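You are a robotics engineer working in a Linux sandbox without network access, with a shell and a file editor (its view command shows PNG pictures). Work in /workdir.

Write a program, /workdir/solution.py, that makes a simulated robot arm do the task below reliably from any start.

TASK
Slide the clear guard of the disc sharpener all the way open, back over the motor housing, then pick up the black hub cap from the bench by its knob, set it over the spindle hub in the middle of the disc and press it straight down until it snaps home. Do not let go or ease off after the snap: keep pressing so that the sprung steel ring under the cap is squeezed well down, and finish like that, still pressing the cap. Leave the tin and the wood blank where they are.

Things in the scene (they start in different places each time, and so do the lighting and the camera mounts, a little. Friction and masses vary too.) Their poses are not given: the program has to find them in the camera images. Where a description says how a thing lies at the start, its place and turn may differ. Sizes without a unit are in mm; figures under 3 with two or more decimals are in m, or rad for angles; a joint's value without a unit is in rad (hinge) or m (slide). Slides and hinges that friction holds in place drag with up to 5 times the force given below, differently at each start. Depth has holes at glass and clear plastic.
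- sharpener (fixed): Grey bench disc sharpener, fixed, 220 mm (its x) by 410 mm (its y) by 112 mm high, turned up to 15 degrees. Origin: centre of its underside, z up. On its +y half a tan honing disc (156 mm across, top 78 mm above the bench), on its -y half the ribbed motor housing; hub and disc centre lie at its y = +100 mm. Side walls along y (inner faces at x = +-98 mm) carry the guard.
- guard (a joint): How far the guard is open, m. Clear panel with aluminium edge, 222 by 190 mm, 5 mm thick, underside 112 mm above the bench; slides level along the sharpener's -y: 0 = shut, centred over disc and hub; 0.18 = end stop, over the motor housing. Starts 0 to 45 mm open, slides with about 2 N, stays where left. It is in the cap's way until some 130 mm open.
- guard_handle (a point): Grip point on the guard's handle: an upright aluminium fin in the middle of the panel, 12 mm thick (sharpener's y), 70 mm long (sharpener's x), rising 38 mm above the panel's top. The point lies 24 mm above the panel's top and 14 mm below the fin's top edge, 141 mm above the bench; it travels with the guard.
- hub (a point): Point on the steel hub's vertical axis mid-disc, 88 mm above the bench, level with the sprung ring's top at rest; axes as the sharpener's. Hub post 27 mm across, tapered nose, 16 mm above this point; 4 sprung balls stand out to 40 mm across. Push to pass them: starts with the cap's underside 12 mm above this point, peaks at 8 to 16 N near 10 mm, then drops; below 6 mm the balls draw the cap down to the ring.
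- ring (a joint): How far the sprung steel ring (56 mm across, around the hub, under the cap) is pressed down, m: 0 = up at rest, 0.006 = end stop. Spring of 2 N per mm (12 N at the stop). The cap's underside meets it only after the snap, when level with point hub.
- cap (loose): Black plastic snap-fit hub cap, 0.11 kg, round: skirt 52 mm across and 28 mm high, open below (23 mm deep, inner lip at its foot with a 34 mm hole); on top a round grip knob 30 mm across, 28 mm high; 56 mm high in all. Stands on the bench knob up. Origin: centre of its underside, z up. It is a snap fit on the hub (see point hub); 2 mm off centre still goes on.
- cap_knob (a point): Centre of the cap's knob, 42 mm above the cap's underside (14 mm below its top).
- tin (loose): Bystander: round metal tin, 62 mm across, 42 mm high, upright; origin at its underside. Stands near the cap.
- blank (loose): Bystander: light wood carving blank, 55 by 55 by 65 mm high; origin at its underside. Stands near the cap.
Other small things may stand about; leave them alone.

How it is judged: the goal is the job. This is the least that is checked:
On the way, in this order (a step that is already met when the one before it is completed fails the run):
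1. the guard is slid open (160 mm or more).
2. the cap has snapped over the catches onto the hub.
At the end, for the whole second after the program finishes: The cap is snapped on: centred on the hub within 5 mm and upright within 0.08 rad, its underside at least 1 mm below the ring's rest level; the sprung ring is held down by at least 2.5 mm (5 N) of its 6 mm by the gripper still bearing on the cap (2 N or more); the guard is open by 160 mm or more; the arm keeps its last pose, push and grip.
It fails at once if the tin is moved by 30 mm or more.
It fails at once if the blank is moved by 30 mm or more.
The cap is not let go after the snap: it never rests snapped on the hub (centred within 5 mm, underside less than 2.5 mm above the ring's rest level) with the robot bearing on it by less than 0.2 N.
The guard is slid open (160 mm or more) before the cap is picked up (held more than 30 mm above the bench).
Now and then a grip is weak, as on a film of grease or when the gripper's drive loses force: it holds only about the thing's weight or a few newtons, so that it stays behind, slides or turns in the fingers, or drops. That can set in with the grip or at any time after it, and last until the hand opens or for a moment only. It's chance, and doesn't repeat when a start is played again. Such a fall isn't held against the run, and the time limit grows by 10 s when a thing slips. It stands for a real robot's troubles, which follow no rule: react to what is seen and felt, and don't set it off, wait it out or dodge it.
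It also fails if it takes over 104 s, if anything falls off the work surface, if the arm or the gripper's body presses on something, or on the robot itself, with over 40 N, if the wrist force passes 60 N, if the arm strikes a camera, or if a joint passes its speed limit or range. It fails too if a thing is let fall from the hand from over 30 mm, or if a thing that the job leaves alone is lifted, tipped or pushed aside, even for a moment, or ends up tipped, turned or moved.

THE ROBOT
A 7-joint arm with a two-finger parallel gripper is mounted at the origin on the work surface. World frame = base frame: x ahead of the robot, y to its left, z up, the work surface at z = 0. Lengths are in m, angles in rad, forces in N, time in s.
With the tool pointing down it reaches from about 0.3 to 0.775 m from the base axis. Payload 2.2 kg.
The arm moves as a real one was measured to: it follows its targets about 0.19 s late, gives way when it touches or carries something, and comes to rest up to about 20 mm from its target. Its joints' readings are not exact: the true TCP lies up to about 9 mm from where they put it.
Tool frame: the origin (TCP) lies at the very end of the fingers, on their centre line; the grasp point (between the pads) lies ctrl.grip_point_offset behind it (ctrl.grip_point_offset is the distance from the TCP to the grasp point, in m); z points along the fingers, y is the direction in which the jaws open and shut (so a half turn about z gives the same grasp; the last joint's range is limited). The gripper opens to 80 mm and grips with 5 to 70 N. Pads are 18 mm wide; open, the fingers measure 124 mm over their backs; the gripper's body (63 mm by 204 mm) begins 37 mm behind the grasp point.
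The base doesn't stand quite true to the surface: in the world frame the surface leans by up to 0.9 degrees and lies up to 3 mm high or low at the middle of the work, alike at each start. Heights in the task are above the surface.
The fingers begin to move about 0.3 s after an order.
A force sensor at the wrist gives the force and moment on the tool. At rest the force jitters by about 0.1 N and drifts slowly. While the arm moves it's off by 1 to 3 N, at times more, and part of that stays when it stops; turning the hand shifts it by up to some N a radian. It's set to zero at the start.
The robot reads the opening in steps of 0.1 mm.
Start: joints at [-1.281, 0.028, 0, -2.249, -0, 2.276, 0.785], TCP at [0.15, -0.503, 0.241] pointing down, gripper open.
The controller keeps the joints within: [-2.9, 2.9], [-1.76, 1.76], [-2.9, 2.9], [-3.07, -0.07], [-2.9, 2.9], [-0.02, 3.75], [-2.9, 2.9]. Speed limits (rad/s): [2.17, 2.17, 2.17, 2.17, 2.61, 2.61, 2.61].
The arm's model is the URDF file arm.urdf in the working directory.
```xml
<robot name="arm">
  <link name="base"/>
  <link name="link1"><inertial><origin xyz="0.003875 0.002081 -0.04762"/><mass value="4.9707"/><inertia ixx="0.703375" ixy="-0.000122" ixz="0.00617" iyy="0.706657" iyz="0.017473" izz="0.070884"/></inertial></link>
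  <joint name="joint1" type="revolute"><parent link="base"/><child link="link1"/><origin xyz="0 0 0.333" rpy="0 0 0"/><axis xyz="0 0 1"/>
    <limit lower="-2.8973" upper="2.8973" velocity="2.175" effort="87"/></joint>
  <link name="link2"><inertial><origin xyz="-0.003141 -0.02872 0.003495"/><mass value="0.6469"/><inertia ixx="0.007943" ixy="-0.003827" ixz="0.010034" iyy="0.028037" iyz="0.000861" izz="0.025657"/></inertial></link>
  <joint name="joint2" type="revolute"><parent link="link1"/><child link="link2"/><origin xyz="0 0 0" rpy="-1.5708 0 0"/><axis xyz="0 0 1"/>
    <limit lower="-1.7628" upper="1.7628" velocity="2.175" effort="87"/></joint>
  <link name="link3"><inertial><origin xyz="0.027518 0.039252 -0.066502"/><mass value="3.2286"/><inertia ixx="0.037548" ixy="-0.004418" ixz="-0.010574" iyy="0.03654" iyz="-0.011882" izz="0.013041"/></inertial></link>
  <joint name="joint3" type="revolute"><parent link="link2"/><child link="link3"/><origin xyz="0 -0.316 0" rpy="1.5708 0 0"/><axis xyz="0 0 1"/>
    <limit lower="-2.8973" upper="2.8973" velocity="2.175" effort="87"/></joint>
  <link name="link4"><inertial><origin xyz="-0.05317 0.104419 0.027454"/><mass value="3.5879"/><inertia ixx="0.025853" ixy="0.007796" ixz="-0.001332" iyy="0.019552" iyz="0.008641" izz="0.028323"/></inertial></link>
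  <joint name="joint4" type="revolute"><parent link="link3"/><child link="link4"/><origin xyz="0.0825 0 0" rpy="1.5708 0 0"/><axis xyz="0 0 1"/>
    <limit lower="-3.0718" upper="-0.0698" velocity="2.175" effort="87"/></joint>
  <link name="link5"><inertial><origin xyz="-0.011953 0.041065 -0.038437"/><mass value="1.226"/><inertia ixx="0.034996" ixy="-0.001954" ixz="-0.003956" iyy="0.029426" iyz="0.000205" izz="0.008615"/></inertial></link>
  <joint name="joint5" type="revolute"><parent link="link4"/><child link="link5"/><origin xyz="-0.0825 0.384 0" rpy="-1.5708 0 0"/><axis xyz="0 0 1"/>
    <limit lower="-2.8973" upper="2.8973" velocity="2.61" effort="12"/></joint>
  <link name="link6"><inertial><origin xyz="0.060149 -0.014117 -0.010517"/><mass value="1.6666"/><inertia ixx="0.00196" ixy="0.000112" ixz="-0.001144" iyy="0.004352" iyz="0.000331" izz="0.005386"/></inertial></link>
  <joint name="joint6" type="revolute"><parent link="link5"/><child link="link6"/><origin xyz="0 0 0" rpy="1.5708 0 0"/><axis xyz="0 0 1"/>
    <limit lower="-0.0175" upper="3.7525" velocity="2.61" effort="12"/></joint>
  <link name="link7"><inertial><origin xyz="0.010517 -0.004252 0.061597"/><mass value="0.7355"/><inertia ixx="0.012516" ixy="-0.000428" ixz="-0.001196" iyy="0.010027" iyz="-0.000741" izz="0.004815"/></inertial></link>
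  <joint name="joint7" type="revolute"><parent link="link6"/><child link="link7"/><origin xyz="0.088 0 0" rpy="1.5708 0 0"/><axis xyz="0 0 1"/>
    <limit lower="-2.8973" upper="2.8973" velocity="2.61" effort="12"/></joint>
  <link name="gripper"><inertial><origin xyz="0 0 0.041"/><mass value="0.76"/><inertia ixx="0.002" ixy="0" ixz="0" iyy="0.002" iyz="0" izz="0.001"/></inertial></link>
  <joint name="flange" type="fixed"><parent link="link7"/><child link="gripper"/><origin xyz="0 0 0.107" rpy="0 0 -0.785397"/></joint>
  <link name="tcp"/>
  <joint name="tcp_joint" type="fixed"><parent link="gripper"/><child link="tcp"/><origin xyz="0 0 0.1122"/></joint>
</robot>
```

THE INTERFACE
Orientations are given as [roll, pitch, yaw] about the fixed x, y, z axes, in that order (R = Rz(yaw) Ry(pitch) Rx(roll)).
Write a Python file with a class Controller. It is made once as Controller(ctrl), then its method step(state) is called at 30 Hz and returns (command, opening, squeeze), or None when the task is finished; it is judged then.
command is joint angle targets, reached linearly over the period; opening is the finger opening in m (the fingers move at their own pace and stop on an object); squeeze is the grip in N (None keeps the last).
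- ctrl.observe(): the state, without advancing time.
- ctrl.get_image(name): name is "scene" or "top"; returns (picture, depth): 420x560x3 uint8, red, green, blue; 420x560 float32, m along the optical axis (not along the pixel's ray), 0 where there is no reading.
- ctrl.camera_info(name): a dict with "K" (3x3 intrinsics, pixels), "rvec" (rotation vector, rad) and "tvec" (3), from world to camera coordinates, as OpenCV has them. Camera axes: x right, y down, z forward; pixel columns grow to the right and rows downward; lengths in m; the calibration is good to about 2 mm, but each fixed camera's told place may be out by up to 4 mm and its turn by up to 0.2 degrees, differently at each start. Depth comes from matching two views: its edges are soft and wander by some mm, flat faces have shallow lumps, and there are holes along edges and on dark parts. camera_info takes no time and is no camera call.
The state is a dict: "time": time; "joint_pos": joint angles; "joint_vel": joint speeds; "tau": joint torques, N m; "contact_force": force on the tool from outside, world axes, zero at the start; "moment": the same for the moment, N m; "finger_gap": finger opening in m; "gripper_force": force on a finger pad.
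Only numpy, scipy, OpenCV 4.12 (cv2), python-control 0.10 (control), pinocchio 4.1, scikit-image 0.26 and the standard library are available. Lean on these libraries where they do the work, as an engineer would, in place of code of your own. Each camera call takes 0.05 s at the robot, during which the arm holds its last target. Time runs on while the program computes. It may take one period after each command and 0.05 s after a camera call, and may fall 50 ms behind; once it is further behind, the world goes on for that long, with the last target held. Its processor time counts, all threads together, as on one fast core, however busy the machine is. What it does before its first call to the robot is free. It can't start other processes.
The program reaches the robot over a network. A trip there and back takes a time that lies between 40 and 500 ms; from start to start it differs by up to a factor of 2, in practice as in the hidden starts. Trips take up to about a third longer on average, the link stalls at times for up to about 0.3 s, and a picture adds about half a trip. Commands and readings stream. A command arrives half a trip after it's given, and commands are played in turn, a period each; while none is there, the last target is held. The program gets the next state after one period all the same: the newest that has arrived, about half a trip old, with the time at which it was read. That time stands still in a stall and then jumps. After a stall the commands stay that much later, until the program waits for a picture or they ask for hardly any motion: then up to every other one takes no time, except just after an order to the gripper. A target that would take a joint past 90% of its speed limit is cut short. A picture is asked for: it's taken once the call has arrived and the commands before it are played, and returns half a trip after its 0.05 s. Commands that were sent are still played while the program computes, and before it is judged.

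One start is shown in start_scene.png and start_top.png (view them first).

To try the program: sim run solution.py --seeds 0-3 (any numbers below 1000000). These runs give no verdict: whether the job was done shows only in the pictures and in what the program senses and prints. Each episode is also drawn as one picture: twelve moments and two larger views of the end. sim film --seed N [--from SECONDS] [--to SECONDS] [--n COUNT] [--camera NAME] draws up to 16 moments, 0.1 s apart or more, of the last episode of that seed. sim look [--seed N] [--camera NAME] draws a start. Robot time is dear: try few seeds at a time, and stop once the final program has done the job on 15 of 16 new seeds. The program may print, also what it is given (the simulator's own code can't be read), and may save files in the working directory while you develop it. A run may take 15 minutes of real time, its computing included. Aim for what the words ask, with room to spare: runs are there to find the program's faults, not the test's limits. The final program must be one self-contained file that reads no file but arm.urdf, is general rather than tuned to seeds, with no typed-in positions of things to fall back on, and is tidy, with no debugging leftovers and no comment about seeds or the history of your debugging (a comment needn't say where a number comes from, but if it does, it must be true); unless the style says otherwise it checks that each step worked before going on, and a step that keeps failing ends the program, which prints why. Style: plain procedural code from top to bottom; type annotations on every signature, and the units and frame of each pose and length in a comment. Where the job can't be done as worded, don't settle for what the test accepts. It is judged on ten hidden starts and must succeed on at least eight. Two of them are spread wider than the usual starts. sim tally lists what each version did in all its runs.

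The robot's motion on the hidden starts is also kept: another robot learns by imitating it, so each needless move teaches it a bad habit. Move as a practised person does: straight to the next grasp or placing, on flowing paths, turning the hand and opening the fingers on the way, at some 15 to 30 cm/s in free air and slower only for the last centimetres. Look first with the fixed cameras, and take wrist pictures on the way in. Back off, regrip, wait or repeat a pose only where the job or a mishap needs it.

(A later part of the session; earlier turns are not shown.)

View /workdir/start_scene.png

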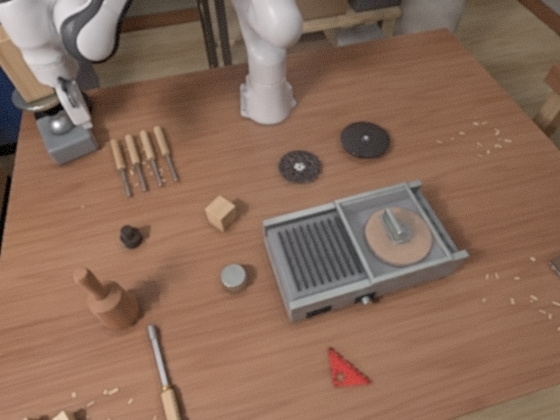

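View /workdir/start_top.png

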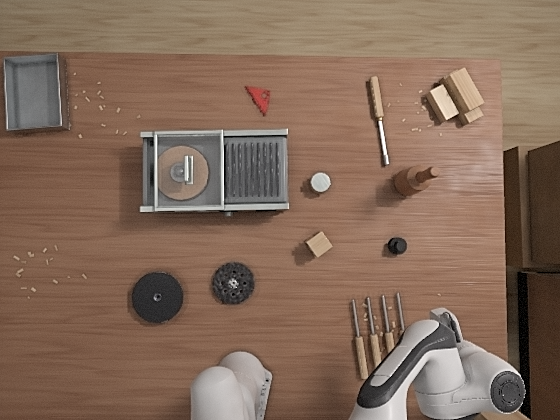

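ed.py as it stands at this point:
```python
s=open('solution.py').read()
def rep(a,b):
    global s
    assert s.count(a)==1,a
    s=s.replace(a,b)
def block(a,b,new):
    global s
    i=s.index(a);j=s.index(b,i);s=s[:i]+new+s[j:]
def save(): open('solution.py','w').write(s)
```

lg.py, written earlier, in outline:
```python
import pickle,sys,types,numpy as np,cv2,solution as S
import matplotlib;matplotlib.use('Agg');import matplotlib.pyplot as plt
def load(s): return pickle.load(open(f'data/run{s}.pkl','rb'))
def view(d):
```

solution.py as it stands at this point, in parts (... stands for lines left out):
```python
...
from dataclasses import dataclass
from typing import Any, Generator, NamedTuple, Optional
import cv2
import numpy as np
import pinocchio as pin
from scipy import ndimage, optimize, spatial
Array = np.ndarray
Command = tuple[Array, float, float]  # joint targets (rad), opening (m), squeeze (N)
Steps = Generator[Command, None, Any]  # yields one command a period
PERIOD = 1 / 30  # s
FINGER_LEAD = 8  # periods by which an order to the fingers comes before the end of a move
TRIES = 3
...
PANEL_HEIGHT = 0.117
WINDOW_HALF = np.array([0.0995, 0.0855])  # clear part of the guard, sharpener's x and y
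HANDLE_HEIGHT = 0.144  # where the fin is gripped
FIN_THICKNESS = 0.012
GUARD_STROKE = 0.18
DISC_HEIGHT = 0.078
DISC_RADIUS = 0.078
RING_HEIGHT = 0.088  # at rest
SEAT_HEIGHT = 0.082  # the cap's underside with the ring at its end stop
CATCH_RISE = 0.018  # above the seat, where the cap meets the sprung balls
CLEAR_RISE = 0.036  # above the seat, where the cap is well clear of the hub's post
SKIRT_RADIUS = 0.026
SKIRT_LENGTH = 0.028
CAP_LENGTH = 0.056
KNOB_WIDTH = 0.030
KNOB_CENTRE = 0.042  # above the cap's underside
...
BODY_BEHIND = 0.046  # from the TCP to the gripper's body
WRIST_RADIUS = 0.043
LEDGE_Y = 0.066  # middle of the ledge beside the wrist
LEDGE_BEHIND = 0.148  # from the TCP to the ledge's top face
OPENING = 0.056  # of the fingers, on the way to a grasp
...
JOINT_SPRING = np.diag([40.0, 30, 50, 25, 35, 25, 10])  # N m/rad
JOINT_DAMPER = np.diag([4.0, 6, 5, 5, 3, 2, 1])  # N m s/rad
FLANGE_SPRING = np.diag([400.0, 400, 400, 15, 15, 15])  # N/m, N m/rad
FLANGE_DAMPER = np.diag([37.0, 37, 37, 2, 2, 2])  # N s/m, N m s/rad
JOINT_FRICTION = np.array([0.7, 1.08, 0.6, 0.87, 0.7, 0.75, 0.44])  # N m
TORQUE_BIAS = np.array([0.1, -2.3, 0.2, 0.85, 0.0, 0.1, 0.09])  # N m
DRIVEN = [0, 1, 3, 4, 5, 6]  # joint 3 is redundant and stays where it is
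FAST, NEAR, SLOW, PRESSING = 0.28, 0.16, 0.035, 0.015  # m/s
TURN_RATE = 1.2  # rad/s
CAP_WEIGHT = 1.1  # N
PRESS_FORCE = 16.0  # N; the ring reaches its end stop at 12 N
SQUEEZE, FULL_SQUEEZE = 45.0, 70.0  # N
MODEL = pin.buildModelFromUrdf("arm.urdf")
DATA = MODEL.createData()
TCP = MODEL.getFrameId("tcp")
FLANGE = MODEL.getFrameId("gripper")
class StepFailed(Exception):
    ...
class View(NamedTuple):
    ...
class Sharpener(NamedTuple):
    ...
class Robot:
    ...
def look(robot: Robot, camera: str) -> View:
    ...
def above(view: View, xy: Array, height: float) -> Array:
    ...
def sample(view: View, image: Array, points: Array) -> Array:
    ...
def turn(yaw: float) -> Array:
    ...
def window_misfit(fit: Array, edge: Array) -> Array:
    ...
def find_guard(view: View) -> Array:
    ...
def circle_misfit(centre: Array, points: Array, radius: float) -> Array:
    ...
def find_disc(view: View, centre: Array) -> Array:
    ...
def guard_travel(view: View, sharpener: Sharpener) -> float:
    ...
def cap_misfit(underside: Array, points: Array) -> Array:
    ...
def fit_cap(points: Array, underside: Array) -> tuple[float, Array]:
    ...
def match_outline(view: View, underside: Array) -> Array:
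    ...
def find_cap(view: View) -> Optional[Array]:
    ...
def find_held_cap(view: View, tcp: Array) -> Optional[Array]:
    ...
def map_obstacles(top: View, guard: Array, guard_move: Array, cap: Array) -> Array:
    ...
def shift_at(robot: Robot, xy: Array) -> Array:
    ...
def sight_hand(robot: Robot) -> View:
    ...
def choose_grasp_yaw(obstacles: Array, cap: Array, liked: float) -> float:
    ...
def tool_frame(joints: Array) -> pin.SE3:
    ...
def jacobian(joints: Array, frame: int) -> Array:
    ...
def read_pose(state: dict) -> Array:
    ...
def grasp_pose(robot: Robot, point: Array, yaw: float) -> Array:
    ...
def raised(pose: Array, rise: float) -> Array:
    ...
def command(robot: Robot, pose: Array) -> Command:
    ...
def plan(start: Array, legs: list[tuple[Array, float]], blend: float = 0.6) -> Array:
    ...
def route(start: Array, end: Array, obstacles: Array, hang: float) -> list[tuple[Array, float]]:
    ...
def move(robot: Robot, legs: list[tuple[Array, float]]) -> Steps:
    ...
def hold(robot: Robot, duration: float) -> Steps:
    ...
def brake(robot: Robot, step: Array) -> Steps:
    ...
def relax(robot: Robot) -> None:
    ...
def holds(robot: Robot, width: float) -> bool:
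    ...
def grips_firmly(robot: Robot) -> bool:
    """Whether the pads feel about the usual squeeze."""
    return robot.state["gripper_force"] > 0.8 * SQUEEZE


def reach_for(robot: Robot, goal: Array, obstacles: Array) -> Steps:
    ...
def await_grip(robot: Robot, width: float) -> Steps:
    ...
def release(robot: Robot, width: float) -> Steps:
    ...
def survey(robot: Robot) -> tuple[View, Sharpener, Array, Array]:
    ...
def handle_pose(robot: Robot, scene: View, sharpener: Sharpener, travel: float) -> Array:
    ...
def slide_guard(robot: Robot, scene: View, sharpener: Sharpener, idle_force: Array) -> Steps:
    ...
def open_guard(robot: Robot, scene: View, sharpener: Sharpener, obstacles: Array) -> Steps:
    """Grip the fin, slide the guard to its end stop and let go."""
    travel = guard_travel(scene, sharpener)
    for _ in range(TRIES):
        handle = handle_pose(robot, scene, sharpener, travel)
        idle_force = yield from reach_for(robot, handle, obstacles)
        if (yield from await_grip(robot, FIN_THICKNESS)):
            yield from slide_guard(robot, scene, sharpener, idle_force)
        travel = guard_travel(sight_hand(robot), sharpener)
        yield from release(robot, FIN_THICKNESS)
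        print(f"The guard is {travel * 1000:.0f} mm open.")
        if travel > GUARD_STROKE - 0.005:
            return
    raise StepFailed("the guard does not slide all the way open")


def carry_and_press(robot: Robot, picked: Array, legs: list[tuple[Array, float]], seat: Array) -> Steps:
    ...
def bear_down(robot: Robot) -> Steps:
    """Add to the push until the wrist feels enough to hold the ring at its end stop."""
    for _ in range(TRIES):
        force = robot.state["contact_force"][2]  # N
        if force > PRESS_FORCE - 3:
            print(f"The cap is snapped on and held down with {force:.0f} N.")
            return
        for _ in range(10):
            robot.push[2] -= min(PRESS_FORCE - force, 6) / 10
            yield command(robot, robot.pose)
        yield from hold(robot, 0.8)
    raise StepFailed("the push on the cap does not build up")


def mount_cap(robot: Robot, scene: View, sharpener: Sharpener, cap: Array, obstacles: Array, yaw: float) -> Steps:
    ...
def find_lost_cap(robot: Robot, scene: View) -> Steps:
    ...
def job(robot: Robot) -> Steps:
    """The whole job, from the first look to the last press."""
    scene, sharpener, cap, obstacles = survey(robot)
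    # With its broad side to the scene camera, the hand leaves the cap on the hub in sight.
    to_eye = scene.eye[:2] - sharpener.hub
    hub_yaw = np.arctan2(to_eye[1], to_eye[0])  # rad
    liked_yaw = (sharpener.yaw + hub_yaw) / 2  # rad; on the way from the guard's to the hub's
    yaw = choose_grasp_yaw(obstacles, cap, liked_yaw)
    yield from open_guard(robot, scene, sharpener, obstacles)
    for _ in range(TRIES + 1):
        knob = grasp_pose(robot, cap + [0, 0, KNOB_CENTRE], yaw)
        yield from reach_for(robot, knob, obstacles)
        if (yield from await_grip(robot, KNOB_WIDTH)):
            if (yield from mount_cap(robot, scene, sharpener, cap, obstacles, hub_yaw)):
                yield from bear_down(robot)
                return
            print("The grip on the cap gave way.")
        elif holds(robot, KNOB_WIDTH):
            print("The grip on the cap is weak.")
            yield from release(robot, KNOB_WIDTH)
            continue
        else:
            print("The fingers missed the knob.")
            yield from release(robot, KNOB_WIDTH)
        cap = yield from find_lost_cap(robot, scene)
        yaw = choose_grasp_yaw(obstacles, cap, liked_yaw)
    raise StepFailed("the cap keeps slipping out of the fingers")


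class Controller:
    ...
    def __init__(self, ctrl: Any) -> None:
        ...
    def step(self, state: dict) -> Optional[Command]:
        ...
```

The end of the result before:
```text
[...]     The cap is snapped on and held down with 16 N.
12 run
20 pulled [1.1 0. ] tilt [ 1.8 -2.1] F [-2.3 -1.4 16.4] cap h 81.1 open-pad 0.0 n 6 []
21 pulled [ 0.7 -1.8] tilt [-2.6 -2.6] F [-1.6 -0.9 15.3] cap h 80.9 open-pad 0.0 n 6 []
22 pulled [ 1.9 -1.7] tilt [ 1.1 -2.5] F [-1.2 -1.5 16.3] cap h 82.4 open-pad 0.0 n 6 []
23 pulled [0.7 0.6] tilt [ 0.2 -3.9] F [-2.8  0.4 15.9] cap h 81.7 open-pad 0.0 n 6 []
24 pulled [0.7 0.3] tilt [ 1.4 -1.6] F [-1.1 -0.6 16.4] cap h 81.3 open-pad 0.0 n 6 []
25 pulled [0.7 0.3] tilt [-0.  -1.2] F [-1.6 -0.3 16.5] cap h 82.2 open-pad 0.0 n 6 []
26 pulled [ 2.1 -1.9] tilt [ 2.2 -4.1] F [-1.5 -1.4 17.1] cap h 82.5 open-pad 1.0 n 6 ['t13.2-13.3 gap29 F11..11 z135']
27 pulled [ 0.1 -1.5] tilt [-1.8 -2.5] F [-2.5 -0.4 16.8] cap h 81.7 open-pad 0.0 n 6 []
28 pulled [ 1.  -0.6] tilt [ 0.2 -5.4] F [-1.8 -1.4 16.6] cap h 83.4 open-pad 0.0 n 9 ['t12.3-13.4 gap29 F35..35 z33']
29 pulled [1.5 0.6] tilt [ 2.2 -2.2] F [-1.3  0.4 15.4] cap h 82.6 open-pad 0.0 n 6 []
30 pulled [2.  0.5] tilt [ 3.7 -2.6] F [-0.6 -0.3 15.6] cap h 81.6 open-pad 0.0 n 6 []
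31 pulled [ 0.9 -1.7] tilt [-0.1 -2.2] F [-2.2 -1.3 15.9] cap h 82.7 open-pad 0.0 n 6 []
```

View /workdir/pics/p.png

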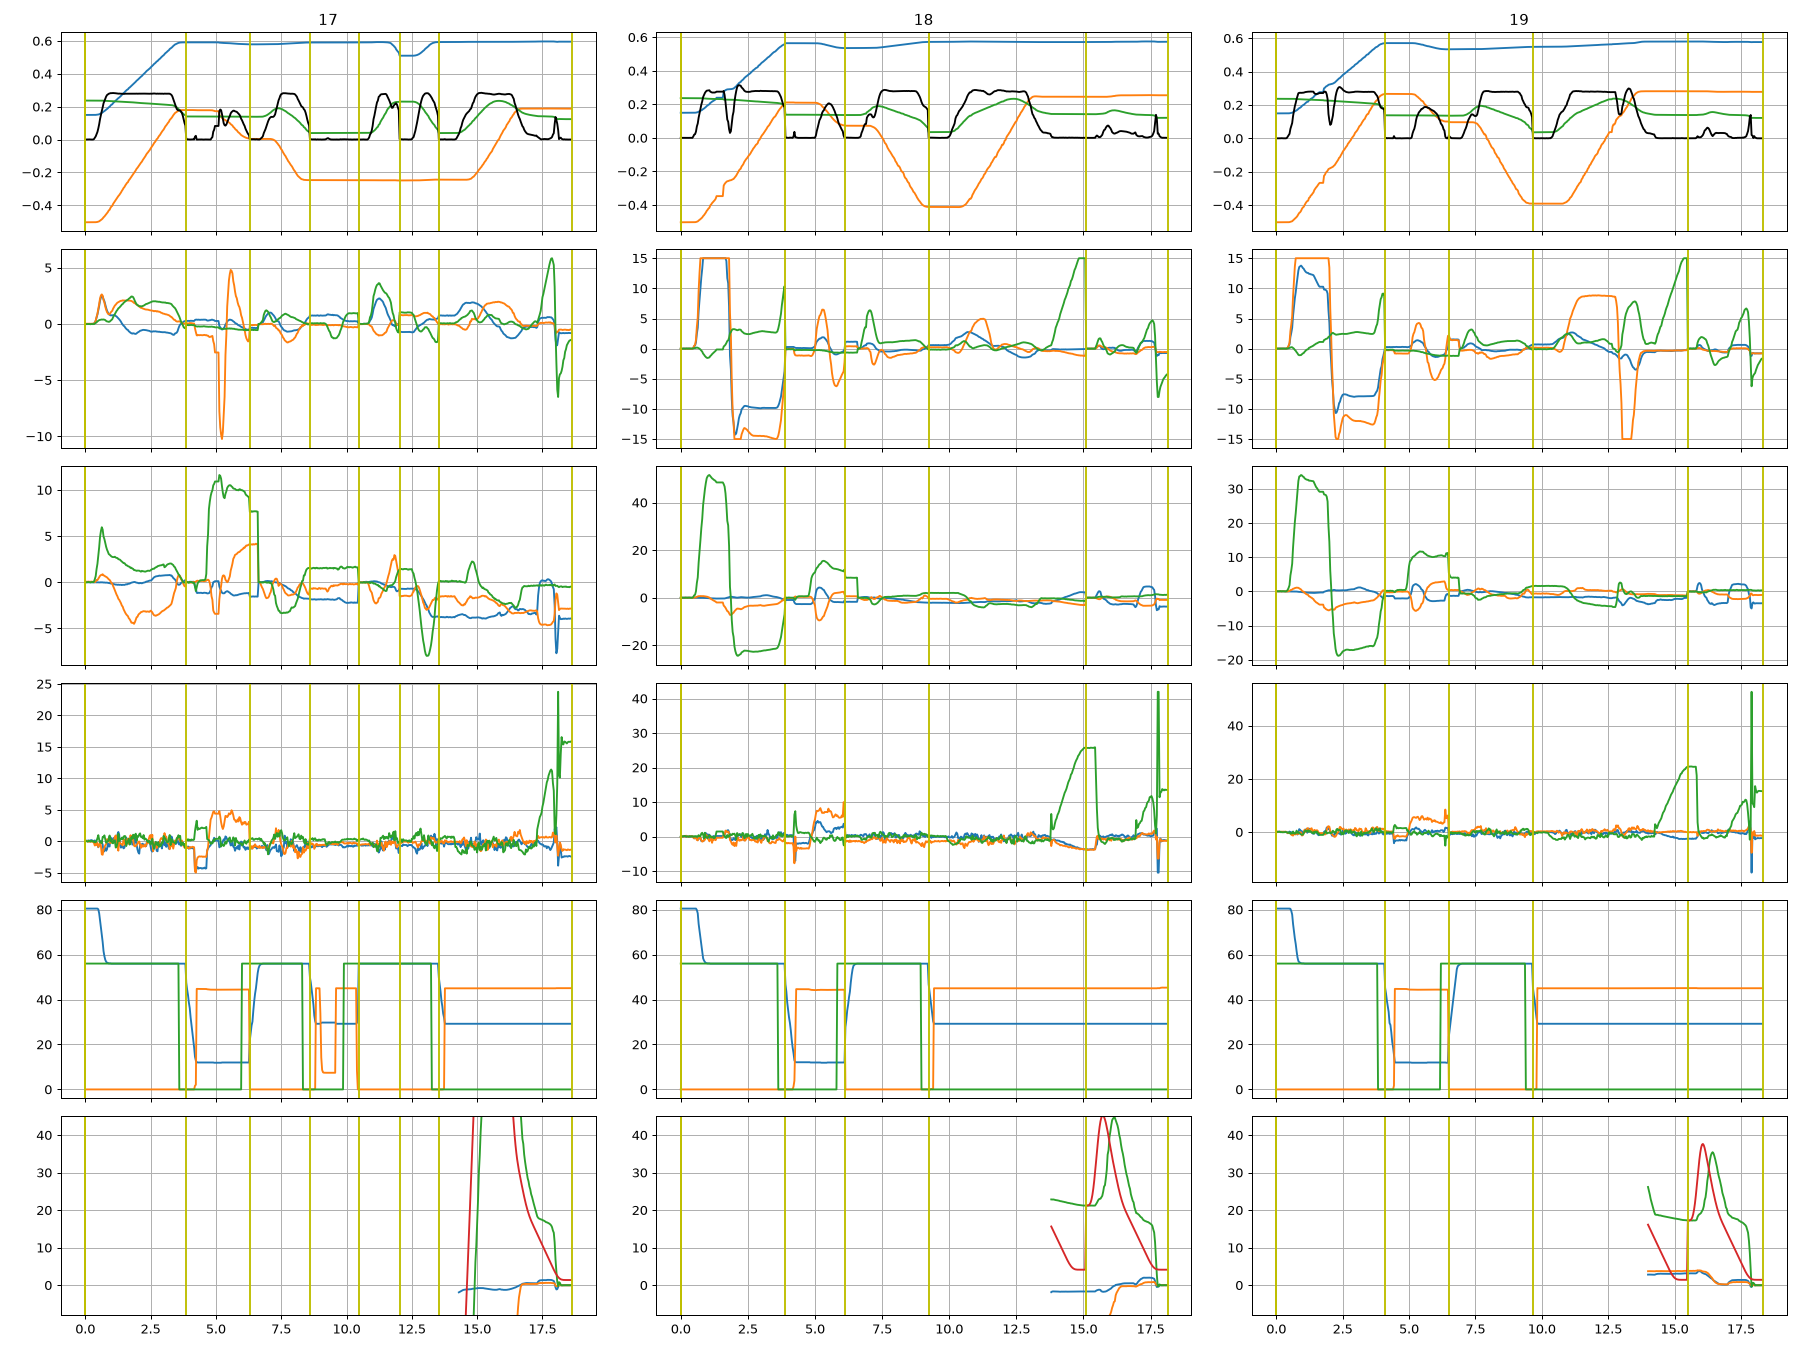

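```bash
cd /workdir; python3 - <<'E'
from ed import *
rep("> 0.8 * SQUEEZE","> 0.9 * SQUEEZE")
block('''            print("The grip on the cap gave way.")''','''    raise StepFailed("the cap keeps''','''            print("The grip on the cap gave way.")
            astride = np.linalg.norm((robot.pose - knob)[:3]) < 0.01
        else:
            print("The fingers got no firm grip on the knob.")
            astride = holds(robot, KNOB_WIDTH)
            yield from release(robot, KNOB_WIDTH)
        if not astride:
            cap = yield from find_lost_cap(robot, scene)
            yaw = choose_grasp_yaw(obstacles, cap, liked_yaw)
''')
block('''    for _ in range(TRIES):
        cap = find_cap(look''','''        away =''','''    for tries_left in reversed(range(TRIES)):
        cap = find_cap(look(robot, "scene"))
        if cap is not None:
            return cap
        if not tries_left:
            break
''')
save()
E
cat > t2.py <<'E'
from lg import *
def sharp(pics):
    old=S.look;vs=iter([view(p)[1] for p in pics[:2]]);S.look=lambda r,c:next(vs)
    out=S.survey(types.SimpleNamespace(sightings=[]));S.look=old;return out
for s in sys.argv[1:]:
    L,pics=load(s);scene,sh,cap,ob=sharp(pics);r=view(pics[3])[0];r.sightings=[(np.zeros(2),np.zeros(3))];S.sight_hand(r);sf=r.sightings[-1][1];m=np.ones(3)
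    for i in range(pics[3]['i']+35,len(L)):
        p=S.read_pose(L[i][0]);o=ob-p[:3]-sf
        if np.linalg.norm(p[:2]-sh.hub)<.03:break
        xy=abs(o[:,:2]@S.turn(p[5]))
        for k,(a,b,f) in enumerate(((.012,L[i][0]['finger_gap']/2+.022,0),(.032,.102,.046))): m[k]=min(m[k],np.linalg.norm(np.c_[xy-[a,b],f-o[:,2]].clip(0),axis=1).min())
        if i>pics[4]['i']+30: m[2]=min(m[2],np.linalg.norm(np.c_[np.hypot(*xy.T)-.026,-.034-o[:,2]].clip(0),axis=1).min())
    print(s,cap[:2]*1e3,'yaw %.2f'%S.read_pose(pics[4]['st'])[5],'clearance fingers/body/cap',m*1e3)
E
python3 t2.py $(seq 4 10) $(seq 20 31); python3 - <<'E'
from lg import *
L,pics=load(26);print([p['i'] for p in pics])
for i,l in enumerate(L):
    if l[0]['finger_gap']>.045 and l[0]['gripper_force']>0: print(i,S.read_pose(l[0])[:3]*1e3,l[0]['finger_gap'],l[0]['gripper_force'],l[0]['contact_force'])
E
sed -n '/--- moving/,$p' solution.py
```

```text
4 [ 496.1 -440.4] yaw -0.54 clearance fingers/body/cap [30.6 33.6 37.1]
5 [ 486.3 -404.8] yaw -0.52 clearance fingers/body/cap [24.6 39.4 34.8]
6 [ 444.2 -411.5] yaw -0.45 clearance fingers/body/cap [26.8 33.3 35.8]
7 [ 615.3 -353.4] yaw -0.54 clearance fingers/body/cap [25.2 40.6 34.1]
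8 [ 367.7 -434.3] yaw -0.35 clearance fingers/body/cap [23.4 54.9 34.3]
9 [ 443.4 -163.4] yaw 0.10 clearance fingers/body/cap [22.9 29.5 35. ]
10 [ 539.2 -339.3] yaw -0.53 clearance fingers/body/cap [24.5 34.5 22.8]
20 [ 511.8 -241.6] yaw 0.03 clearance fingers/body/cap [21.6 27.2 32.3]
21 [ 508.5 -391.3] yaw -0.57 clearance fingers/body/cap [28.4 38.7 37.4]
22 [ 549.1 -360.4] yaw -0.08 clearance fingers/body/cap [23.3 26.1 30. ]
23 [ 551.8 -231.2] yaw -1.07 clearance fingers/body/cap [22.8 27.5 33. ]
24 [ 536.9 -434.7] yaw -0.66 clearance fingers/body/cap [22.9 31.8 31.1]
25 [ 612.3 -221.7] yaw -1.18 clearance fingers/body/cap [24.8 31.7 34.1]
26 [ 441.  -517.5] yaw -0.35 clearance fingers/body/cap [21.4 59.3 30.2]
27 [ 447.4 -314.7] yaw -0.45 clearance fingers/body/cap [20.7 53.4 33.6]
28 [ 346.5 -422. ] yaw -0.50 clearance fingers/body/cap [ 5.8 24.9 24.1]
29 [ 497.9 -346.4] yaw -0.28 clearance fingers/body/cap [21.7 26.7 29.6]
30 [ 528.4 -324.4] yaw -0.30 clearance fingers/body/cap [22.6 27.8 29.6]
31 [ 338.9 -422.7] yaw 0.19 clearance fingers/body/cap [24.4 26.5 35.6]
[0, 0, 112, 181, 281, 462]
282 [ 443.  -520.6   33.8] 0.045154 0.994078740477562 [-0.3 -0.4 -0.7]
# ---------------------------------------------------------------- moving

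def tool_frame(joints: Array) -> pin.SE3:
    """The tool frame in the world frame (m) at the given joint angles (rad)."""
    pin.framesForwardKinematics(MODEL, DATA, np.asarray(joints, float))
    return DATA.oMf[TCP].copy()


def jacobian(joints: Array, frame: int) -> Array:
    """A frame's Jacobian, world axes."""
    return pin.computeFrameJacobian(MODEL, DATA, joints, frame, pin.LOCAL_WORLD_ALIGNED).copy()


def read_pose(state: dict) -> Array:
    """The pose that the joint readings give."""
    tool = tool_frame(state["joint_pos"])
    roll, pitch, yaw = pin.rpy.matrixToRpy(tool.rotation)
    return np.r_[tool.translation, roll % (2 * np.pi), pitch, yaw]


def grasp_pose(robot: Robot, point: Array, yaw: float) -> Array:
    """The pose, pointing down, that puts the grasp point at a point (m, scene view frame)."""
    return np.r_[point - shift_at(robot, point[:2]) - [0, 0, robot.ctrl.grip_point_offset], np.pi, 0, yaw]


def raised(pose: Array, rise: float) -> Array:
    """The pose moved up by rise (m)."""
    return pose + [0, 0, rise, 0, 0, 0]


def command(robot: Robot, pose: Array) -> Command:
    """One period's command towards a pose, offset for the servo's lag, friction and load."""
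    joints = robot.joints[-1].copy()
    rotation = pin.rpy.rpyToMatrix(pose[3:])
    for _ in range(3):
        tool = tool_frame(joints)
        error = np.r_[pose[:3] - tool.translation, pin.log3(rotation @ tool.rotation.T)]
        joints[DRIVEN] += np.linalg.solve(jacobian(joints, TCP)[:, DRIVEN], error)
    robot.pose, robot.joints = pose, robot.joints[1:] + [joints]

    before, now, after = robot.joints
    speed = (after - before) / (2 * PERIOD)
    acceleration = (after - 2 * now + before) / PERIOD**2
    flange = jacobian(now, FLANGE)
    torque = pin.rnea(MODEL, DATA, now, speed, acceleration).copy()
    torque += TORQUE_BIAS - pin.computeGeneralizedGravity(MODEL, DATA, now)
    torque += (JOINT_DAMPER + flange.T @ FLANGE_DAMPER @ flange) @ speed
    torque += JOINT_FRICTION * np.tanh(speed / 0.002)
    torque += jacobian(now, TCP)[:3].T @ robot.push
    target = now + np.linalg.solve(JOINT_SPRING + flange.T @ FLANGE_SPRING @ flange, torque)
    return target, robot.opening, robot.squeeze


def plan(start: Array, legs: list[tuple[Array, float]], blend: float = 0.6) -> Array:
    """One pose a period along legs of (end pose, m/s), corners rounded over blend (s)."""
    poses, times = [start], [0.0]
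    for end, speed in legs:
        step = end - poses[-1]
        times.append(times[-1] + max(np.linalg.norm(step[:3]) / speed, abs(step[5]) / TURN_RATE, 1e-3))
        poses.append(end)
    clock = np.arange(-blend / 2, times[-1] + blend / 2, PERIOD) + PERIOD
    sharp = np.array([np.interp(clock, times, column) for column in np.transpose(poses)]).T
    window = np.hanning(2 * round(blend / 2 / PERIOD) + 1)
    return ndimage.convolve1d(sharp, window / window.sum(), axis=0, mode="nearest")


def route(start: Array, end: Array, obstacles: Array, hang: float) -> list[tuple[Array, float]]:
    """Legs of a low arch from one pose to just above another.

    It clears the obstacles (m, scene view frame) with a load that hangs hang (m) below the TCP.
    """
    shares = np.linspace(0, 1, 21)
    needed = np.full(len(shares), min(start[2], end[2]))  # m, least z of the TCP
    for i, share in enumerate(shares):
        distance = np.linalg.norm(obstacles[:, :2] - (start + share * (end - start))[:2], axis=1)
        under_fingers = obstacles[distance < 0.06, 2].max(initial=0.0) + hang
        under_body = obstacles[distance < 0.125, 2].max(initial=0.0) - BODY_BEHIND
        needed[i] = max(needed[i], max(under_fingers, under_body) + 0.03)
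    needed[0] = max(needed[0], start[2] + 1.5 * hang)
    needed[-1] = max(needed[-1], end[2] + 0.065)
    outline = np.r_[np.c_[shares, needed], [[0, -1], [1, -1]]]
    legs = []
    for i in sorted(spatial.ConvexHull(outline).vertices)[:-2]:
        pose = start + shares[i] * (end - start)
        pose[2] = needed[i]
        legs.append((pose, NEAR if i == 0 and needed[0] - start[2] < 0.08 else FAST))
    return legs


def move(robot: Robot, legs: list[tuple[Array, float]]) -> Steps:
    """Run along legs of (end pose, m/s)."""
    for pose in plan(robot.pose, legs):
        yield command(robot, pose)


def hold(robot: Robot, duration: float) -> Steps:
    """Keep the wanted pose and push for a time (s)."""
    for _ in range(round(duration / PERIOD)):
        yield command(robot, robot.pose)


def brake(robot: Robot, step: Array) -> Steps:
    """Come smoothly to rest from moving by step (a difference of poses) each period."""
    for share in np.linspace(1, 0, 8):
        yield command(robot, robot.pose + share * step)


def relax(robot: Robot) -> None:
    """Stop pushing: take the place where the arm is as the wanted one."""
    robot.pose = read_pose(robot.state)
    robot.joints = [np.array(robot.state["joint_pos"], float)] * 3
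    robot.push = np.zeros(3)


def holds(robot: Robot, width: float) -> bool:
    """Whether the fingers stand at this width (m)."""
    return abs(robot.state["finger_gap"] - width) < 0.004


def grips_firmly(robot: Robot) -> bool:
    """Whether the pads feel about the usual squeeze."""
    return robot.state["gripper_force"] > 0.9 * SQUEEZE


def reach_for(robot: Robot, goal: Array, obstacles: Array) -> Steps:
    """Go to a grasp pose, with the fingers starting to shut on arrival; returns the idle wrist force (N)."""
    legs = [(goal, NEAR)]
    if np.linalg.norm((goal - robot.pose)[:3]) > OPENING / 2:
        legs = route(robot.pose, goal, obstacles, 0.0) + [(raised(goal, 0.04), FAST)] + legs
    path = plan(robot.pose, legs)
    robot.squeeze = SQUEEZE
    for i, pose in enumerate(path):
        robot.opening = OPENING if i < len(path) - FINGER_LEAD else 0.0
        yield command(robot, pose)
    sight_hand(robot)
    return np.array(robot.state["contact_force"])


def await_grip(robot: Robot, width: float) -> Steps:
    """Let the fingers shut; returns whether they firmly grip a thing of this width (m)."""
    firm = 0
    for _ in range(round(1.2 / PERIOD)):
        yield command(robot, robot.pose)
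        firm = firm + 1 if holds(robot, width) and grips_firmly(robot) else 0
        if firm == 2:
            return True
    return False


def release(robot: Robot, width: float) -> Steps:
    """Open the fingers until they are off a thing of this width (m)."""
    robot.opening = OPENING
    for _ in range(round(2.5 / PERIOD)):
        yield command(robot, robot.pose)
        if robot.state["finger_gap"] > width + 0.002:
            relax(robot)
            return
    raise StepFailed("the fingers do not open")


# ---------------------------------------------------------------- the job

def survey(robot: Robot) -> tuple[View, Sharpener, Array, Array]:
    """The scene view, the sharpener, the cap's underside centre and the obstacles (m, scene view frame)."""
    top, scene = look(robot, "top"), look(robot, "scene")
    top_guard, scene_guard = find_guard(top), find_guard(scene)
    top_to_scene = above(scene, scene_guard[:2], 0.0) - above(top, top_guard[:2], 0.0)  # m
    # Until the hand has been sighted, the truth is taken to lie midway between the cameras.
    robot.sightings.append((np.zeros(2), top_to_scene / 2))

    cap = find_cap(scene)
    if cap is None:
        cap = find_cap(top)
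        if cap is None:
            raise StepFailed("the cap is not to be seen")
        cap += top_to_scene

    yaw = (top_guard[2] + scene_guard[2]) / 2
    slide = -turn(yaw)[:, 1]
    disc = find_disc(top, top_guard[:2] - 0.022 * slide)
    obstacles = map_obstacles(top, top_guard, disc + GUARD_STROKE * slide - top_guard[:2], cap - top_to_scene)
    return scene, Sharpener(disc + top_to_scene[:2], yaw, slide), cap, obstacles + top_to_scene


def handle_pose(robot: Robot, scene: View, sharpener: Sharpener, travel: float) -> Array:
    """The pose that grips the fin when the guard is open by travel (m)."""
    point = above(scene, sharpener.hub + travel * sharpener.slide, HANDLE_HEIGHT)
    return grasp_pose(robot, point, sharpener.yaw)


def slide_guard(robot: Robot, scene: View, sharpener: Sharpener, idle_force: Array) -> Steps:
    """Draw the gripped fin gently against its end stop; idle_force is the unloaded wrist's reading (N)."""
    way = np.r_[sharpener.slide, scene.bench[:2] @ sharpener.slide, 0, 0, 0]  # change of pose per m
    left = (handle_pose(robot, scene, sharpener, GUARD_STROKE) - robot.pose) @ way  # m
    path = plan(robot.pose, [(robot.pose + max(left - 0.006, 0) * way, NEAR),
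                             (robot.pose + (left + 0.006) * way, SLOW)])
    for i, pose in enumerate(path):
        drag = np.clip((idle_force - robot.state["contact_force"]) @ way[:3], 0, 10)  # N
        robot.push += 0.15 * (drag * way[:3] - robot.push)
        robot.opening = 0.0 if i < len(path) - FINGER_LEAD else OPENING
        yield command(robot, pose)
    robot.push = np.zeros(3)
    yield command(robot, robot.pose)


def open_guard(robot: Robot, scene: View, sharpener: Sharpener, obstacles: Array) -> Steps:
    """Grip the fin, slide the guard to its end stop and let go."""
    travel = guard_travel(scene, sharpener)
    for _ in range(TRIES):
        handle = handle_pose(robot, scene, sharpener, travel)
        idle_force = yield from reach_for(robot, handle, obstacles)
        if (yield from await_grip(robot, FIN_THICKNESS)):
            yield from slide_guard(robot, scene, sharpener, idle_force)
        travel = guard_travel(sight_hand(robot), sharpener)
        yield from release(robot, FIN_THICKNESS)
        print(f"The guard is {travel * 1000:.0f} mm open.")
        if travel > GUARD_STROKE - 0.005:
            return
    raise StepFailed("the guard does not slide all the way open")


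def carry_and_press(robot: Robot, picked: Array, legs: list[tuple[Array, float]], seat: Array) -> Steps:
    """Carry the cap, taken at the pose picked, along the legs and press it straight down to the pose seat.

    Returns False, with the hand open and at rest, if the grip fails on the way.
    """
    path = plan(robot.pose, legs + [(raised(seat, CLEAR_RISE), NEAR), (raised(seat, CATCH_RISE), SLOW),
                                    (seat, PRESSING)])
    descent = np.flatnonzero(path[:, 2] > seat[2] + CATCH_RISE)[-1]
    robot.push = np.array([0, 0, CAP_WEIGHT])
    for pose in path[:descent]:
        barely_lifted = np.linalg.norm((pose - picked)[:3]) < 0.015
        if not holds(robot, KNOB_WIDTH) or (barely_lifted and not grips_firmly(robot)):
            robot.push = np.zeros(3)
            yield from brake(robot, pose - robot.pose)
            if barely_lifted:
                yield from move(robot, [(picked, NEAR)])
            yield from release(robot, KNOB_WIDTH if barely_lifted else 0.0)
            return False
        if not grips_firmly(robot):
            robot.squeeze = FULL_SQUEEZE
        yield command(robot, pose)
    for pose in path[descent:]:
        robot.push[2] = np.interp(pose[2] - seat[2], [0, CATCH_RISE], [-PRESS_FORCE, CAP_WEIGHT])
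        yield command(robot, pose)
    yield from hold(robot, 0.2)
    return True


def bear_down(robot: Robot) -> Steps:
    """Add to the push until the wrist feels enough to hold the ring at its end stop."""
    for _ in range(TRIES):
        force = robot.state["contact_force"][2]  # N
        if force > PRESS_FORCE - 3:
            print(f"The cap is snapped on and held down with {force:.0f} N.")
            return
        for _ in range(10):
            robot.push[2] -= min(PRESS_FORCE - force, 6) / 10
            yield command(robot, robot.pose)
        yield from hold(robot, 0.8)
    raise StepFailed("the push on the cap does not build up")


def mount_cap(robot: Robot, scene: View, sharpener: Sharpener, cap: Array, obstacles: Array, yaw: float) -> Steps:
    """Bring the cap, just gripped at cap (m, scene view frame), onto the hub with the hand at yaw (rad).

    Returns whether it is home, with the hand still pressing it; if not, the hand has lost it.
    """
    # The jaws centre the cap along the tool's y; along x and z it stays as it was gripped.
    gripped = read_pose(robot.state)
    offset = gripped[:3] - grasp_pose(robot, cap, gripped[5])[:3]  # m, world axes
    seat = grasp_pose(robot, above(scene, sharpener.hub, SEAT_HEIGHT + offset[2]), yaw)
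    seat[:2] += (offset[:2] @ turn(gripped[5])[:, 0]) * turn(yaw)[:, 0]
    legs = route(robot.pose, seat, obstacles, KNOB_CENTRE)
    for _ in range(TRIES):
        if not (yield from carry_and_press(robot, gripped, legs, seat)):
            return False
        view = look(robot, "scene")
        tcp = read_pose(robot.state)[:3]
        seen = find_held_cap(view, tcp + shift_at(robot, tcp[:2]))
        if seen is None:
            home = holds(robot, KNOB_WIDTH) and tcp[2] < seat[2] + 0.007
        else:
            home = np.all(abs(seen - above(view, sharpener.hub, SEAT_HEIGHT)) < 0.008)
        if home:
            return True
        print("The cap has not snapped on.")
        relax(robot)
        legs = [(raised(robot.pose, 0.025), NEAR)]
        if seen is not None:
            seat[:2] = robot.pose[:2] + sharpener.hub - seen[:2]
        legs.append((np.r_[seat[:2], legs[0][0][2], seat[3:]], SLOW))
    yield from hold(robot, 0.2)
    raise StepFailed("the cap does not snap onto the hub")


def find_lost_cap(robot: Robot, scene: View) -> Steps:
    """Returns the slipped cap's underside centre (m, scene view frame); moves aside if the hand hides it."""
    for tries_left in reversed(range(TRIES)):
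        cap = find_cap(look(robot, "scene"))
        if cap is not None:
            return cap
        if not tries_left:
            break
        away = robot.pose[:2] - scene.eye[:2]
        up = np.r_[robot.pose[:2], max(robot.pose[2], 0.23), robot.pose[3:]]
        aside = up.copy()
        aside[:2] += 0.08 * away / np.linalg.norm(away)
        aside[:2] *= max(1.0, 0.33 / np.linalg.norm(aside[:2]))
        yield from move(robot, [(up, FAST), (aside, FAST)])
    raise StepFailed("the cap slipped and is not to be seen standing upright")


def job(robot: Robot) -> Steps:
    """The whole job, from the first look to the last press."""
    scene, sharpener, cap, obstacles = survey(robot)
    # With its broad side to the scene camera, the hand leaves the cap on the hub in sight.
    to_eye = scene.eye[:2] - sharpener.hub
    hub_yaw = np.arctan2(to_eye[1], to_eye[0])  # rad
    liked_yaw = (sharpener.yaw + hub_yaw) / 2  # rad; on the way from the guard's to the hub's
    yaw = choose_grasp_yaw(obstacles, cap, liked_yaw)
    yield from open_guard(robot, scene, sharpener, obstacles)
    for _ in range(TRIES + 1):
        knob = grasp_pose(robot, cap + [0, 0, KNOB_CENTRE], yaw)
        yield from reach_for(robot, knob, obstacles)
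        if (yield from await_grip(robot, KNOB_WIDTH)):
            if (yield from mount_cap(robot, scene, sharpener, cap, obstacles, hub_yaw)):
                yield from bear_down(robot)
                return
            print("The grip on the cap gave way.")
            astride = np.linalg.norm((robot.pose - knob)[:3]) < 0.01
        else:
            print("The fingers got no firm grip on the knob.")
            astride = holds(robot, KNOB_WIDTH)
            yield from release(robot, KNOB_WIDTH)
        if not astride:
            cap = yield from find_lost_cap(robot, scene)
            yaw = choose_grasp_yaw(obstacles, cap, liked_yaw)
    raise StepFailed("the cap keeps slipping out of the fingers")


class Controller:
    """Plays the job, one command a period."""

    def __init__(self, ctrl: Any) -> None:
        state = ctrl.observe()
        joints = np.array(state["joint_pos"], float)
        self.robot = Robot(ctrl, state, read_pose(state), [joints] * 3, [], np.zeros(3))
        self.steps = job(self.robot)

    def step(self, state: dict) -> Optional[Command]:
        self.robot.state = state
        try:
            return next(self.steps, None)
        except StepFailed as failure:
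            print(f"Stopped: {failure}.")
            return None
```

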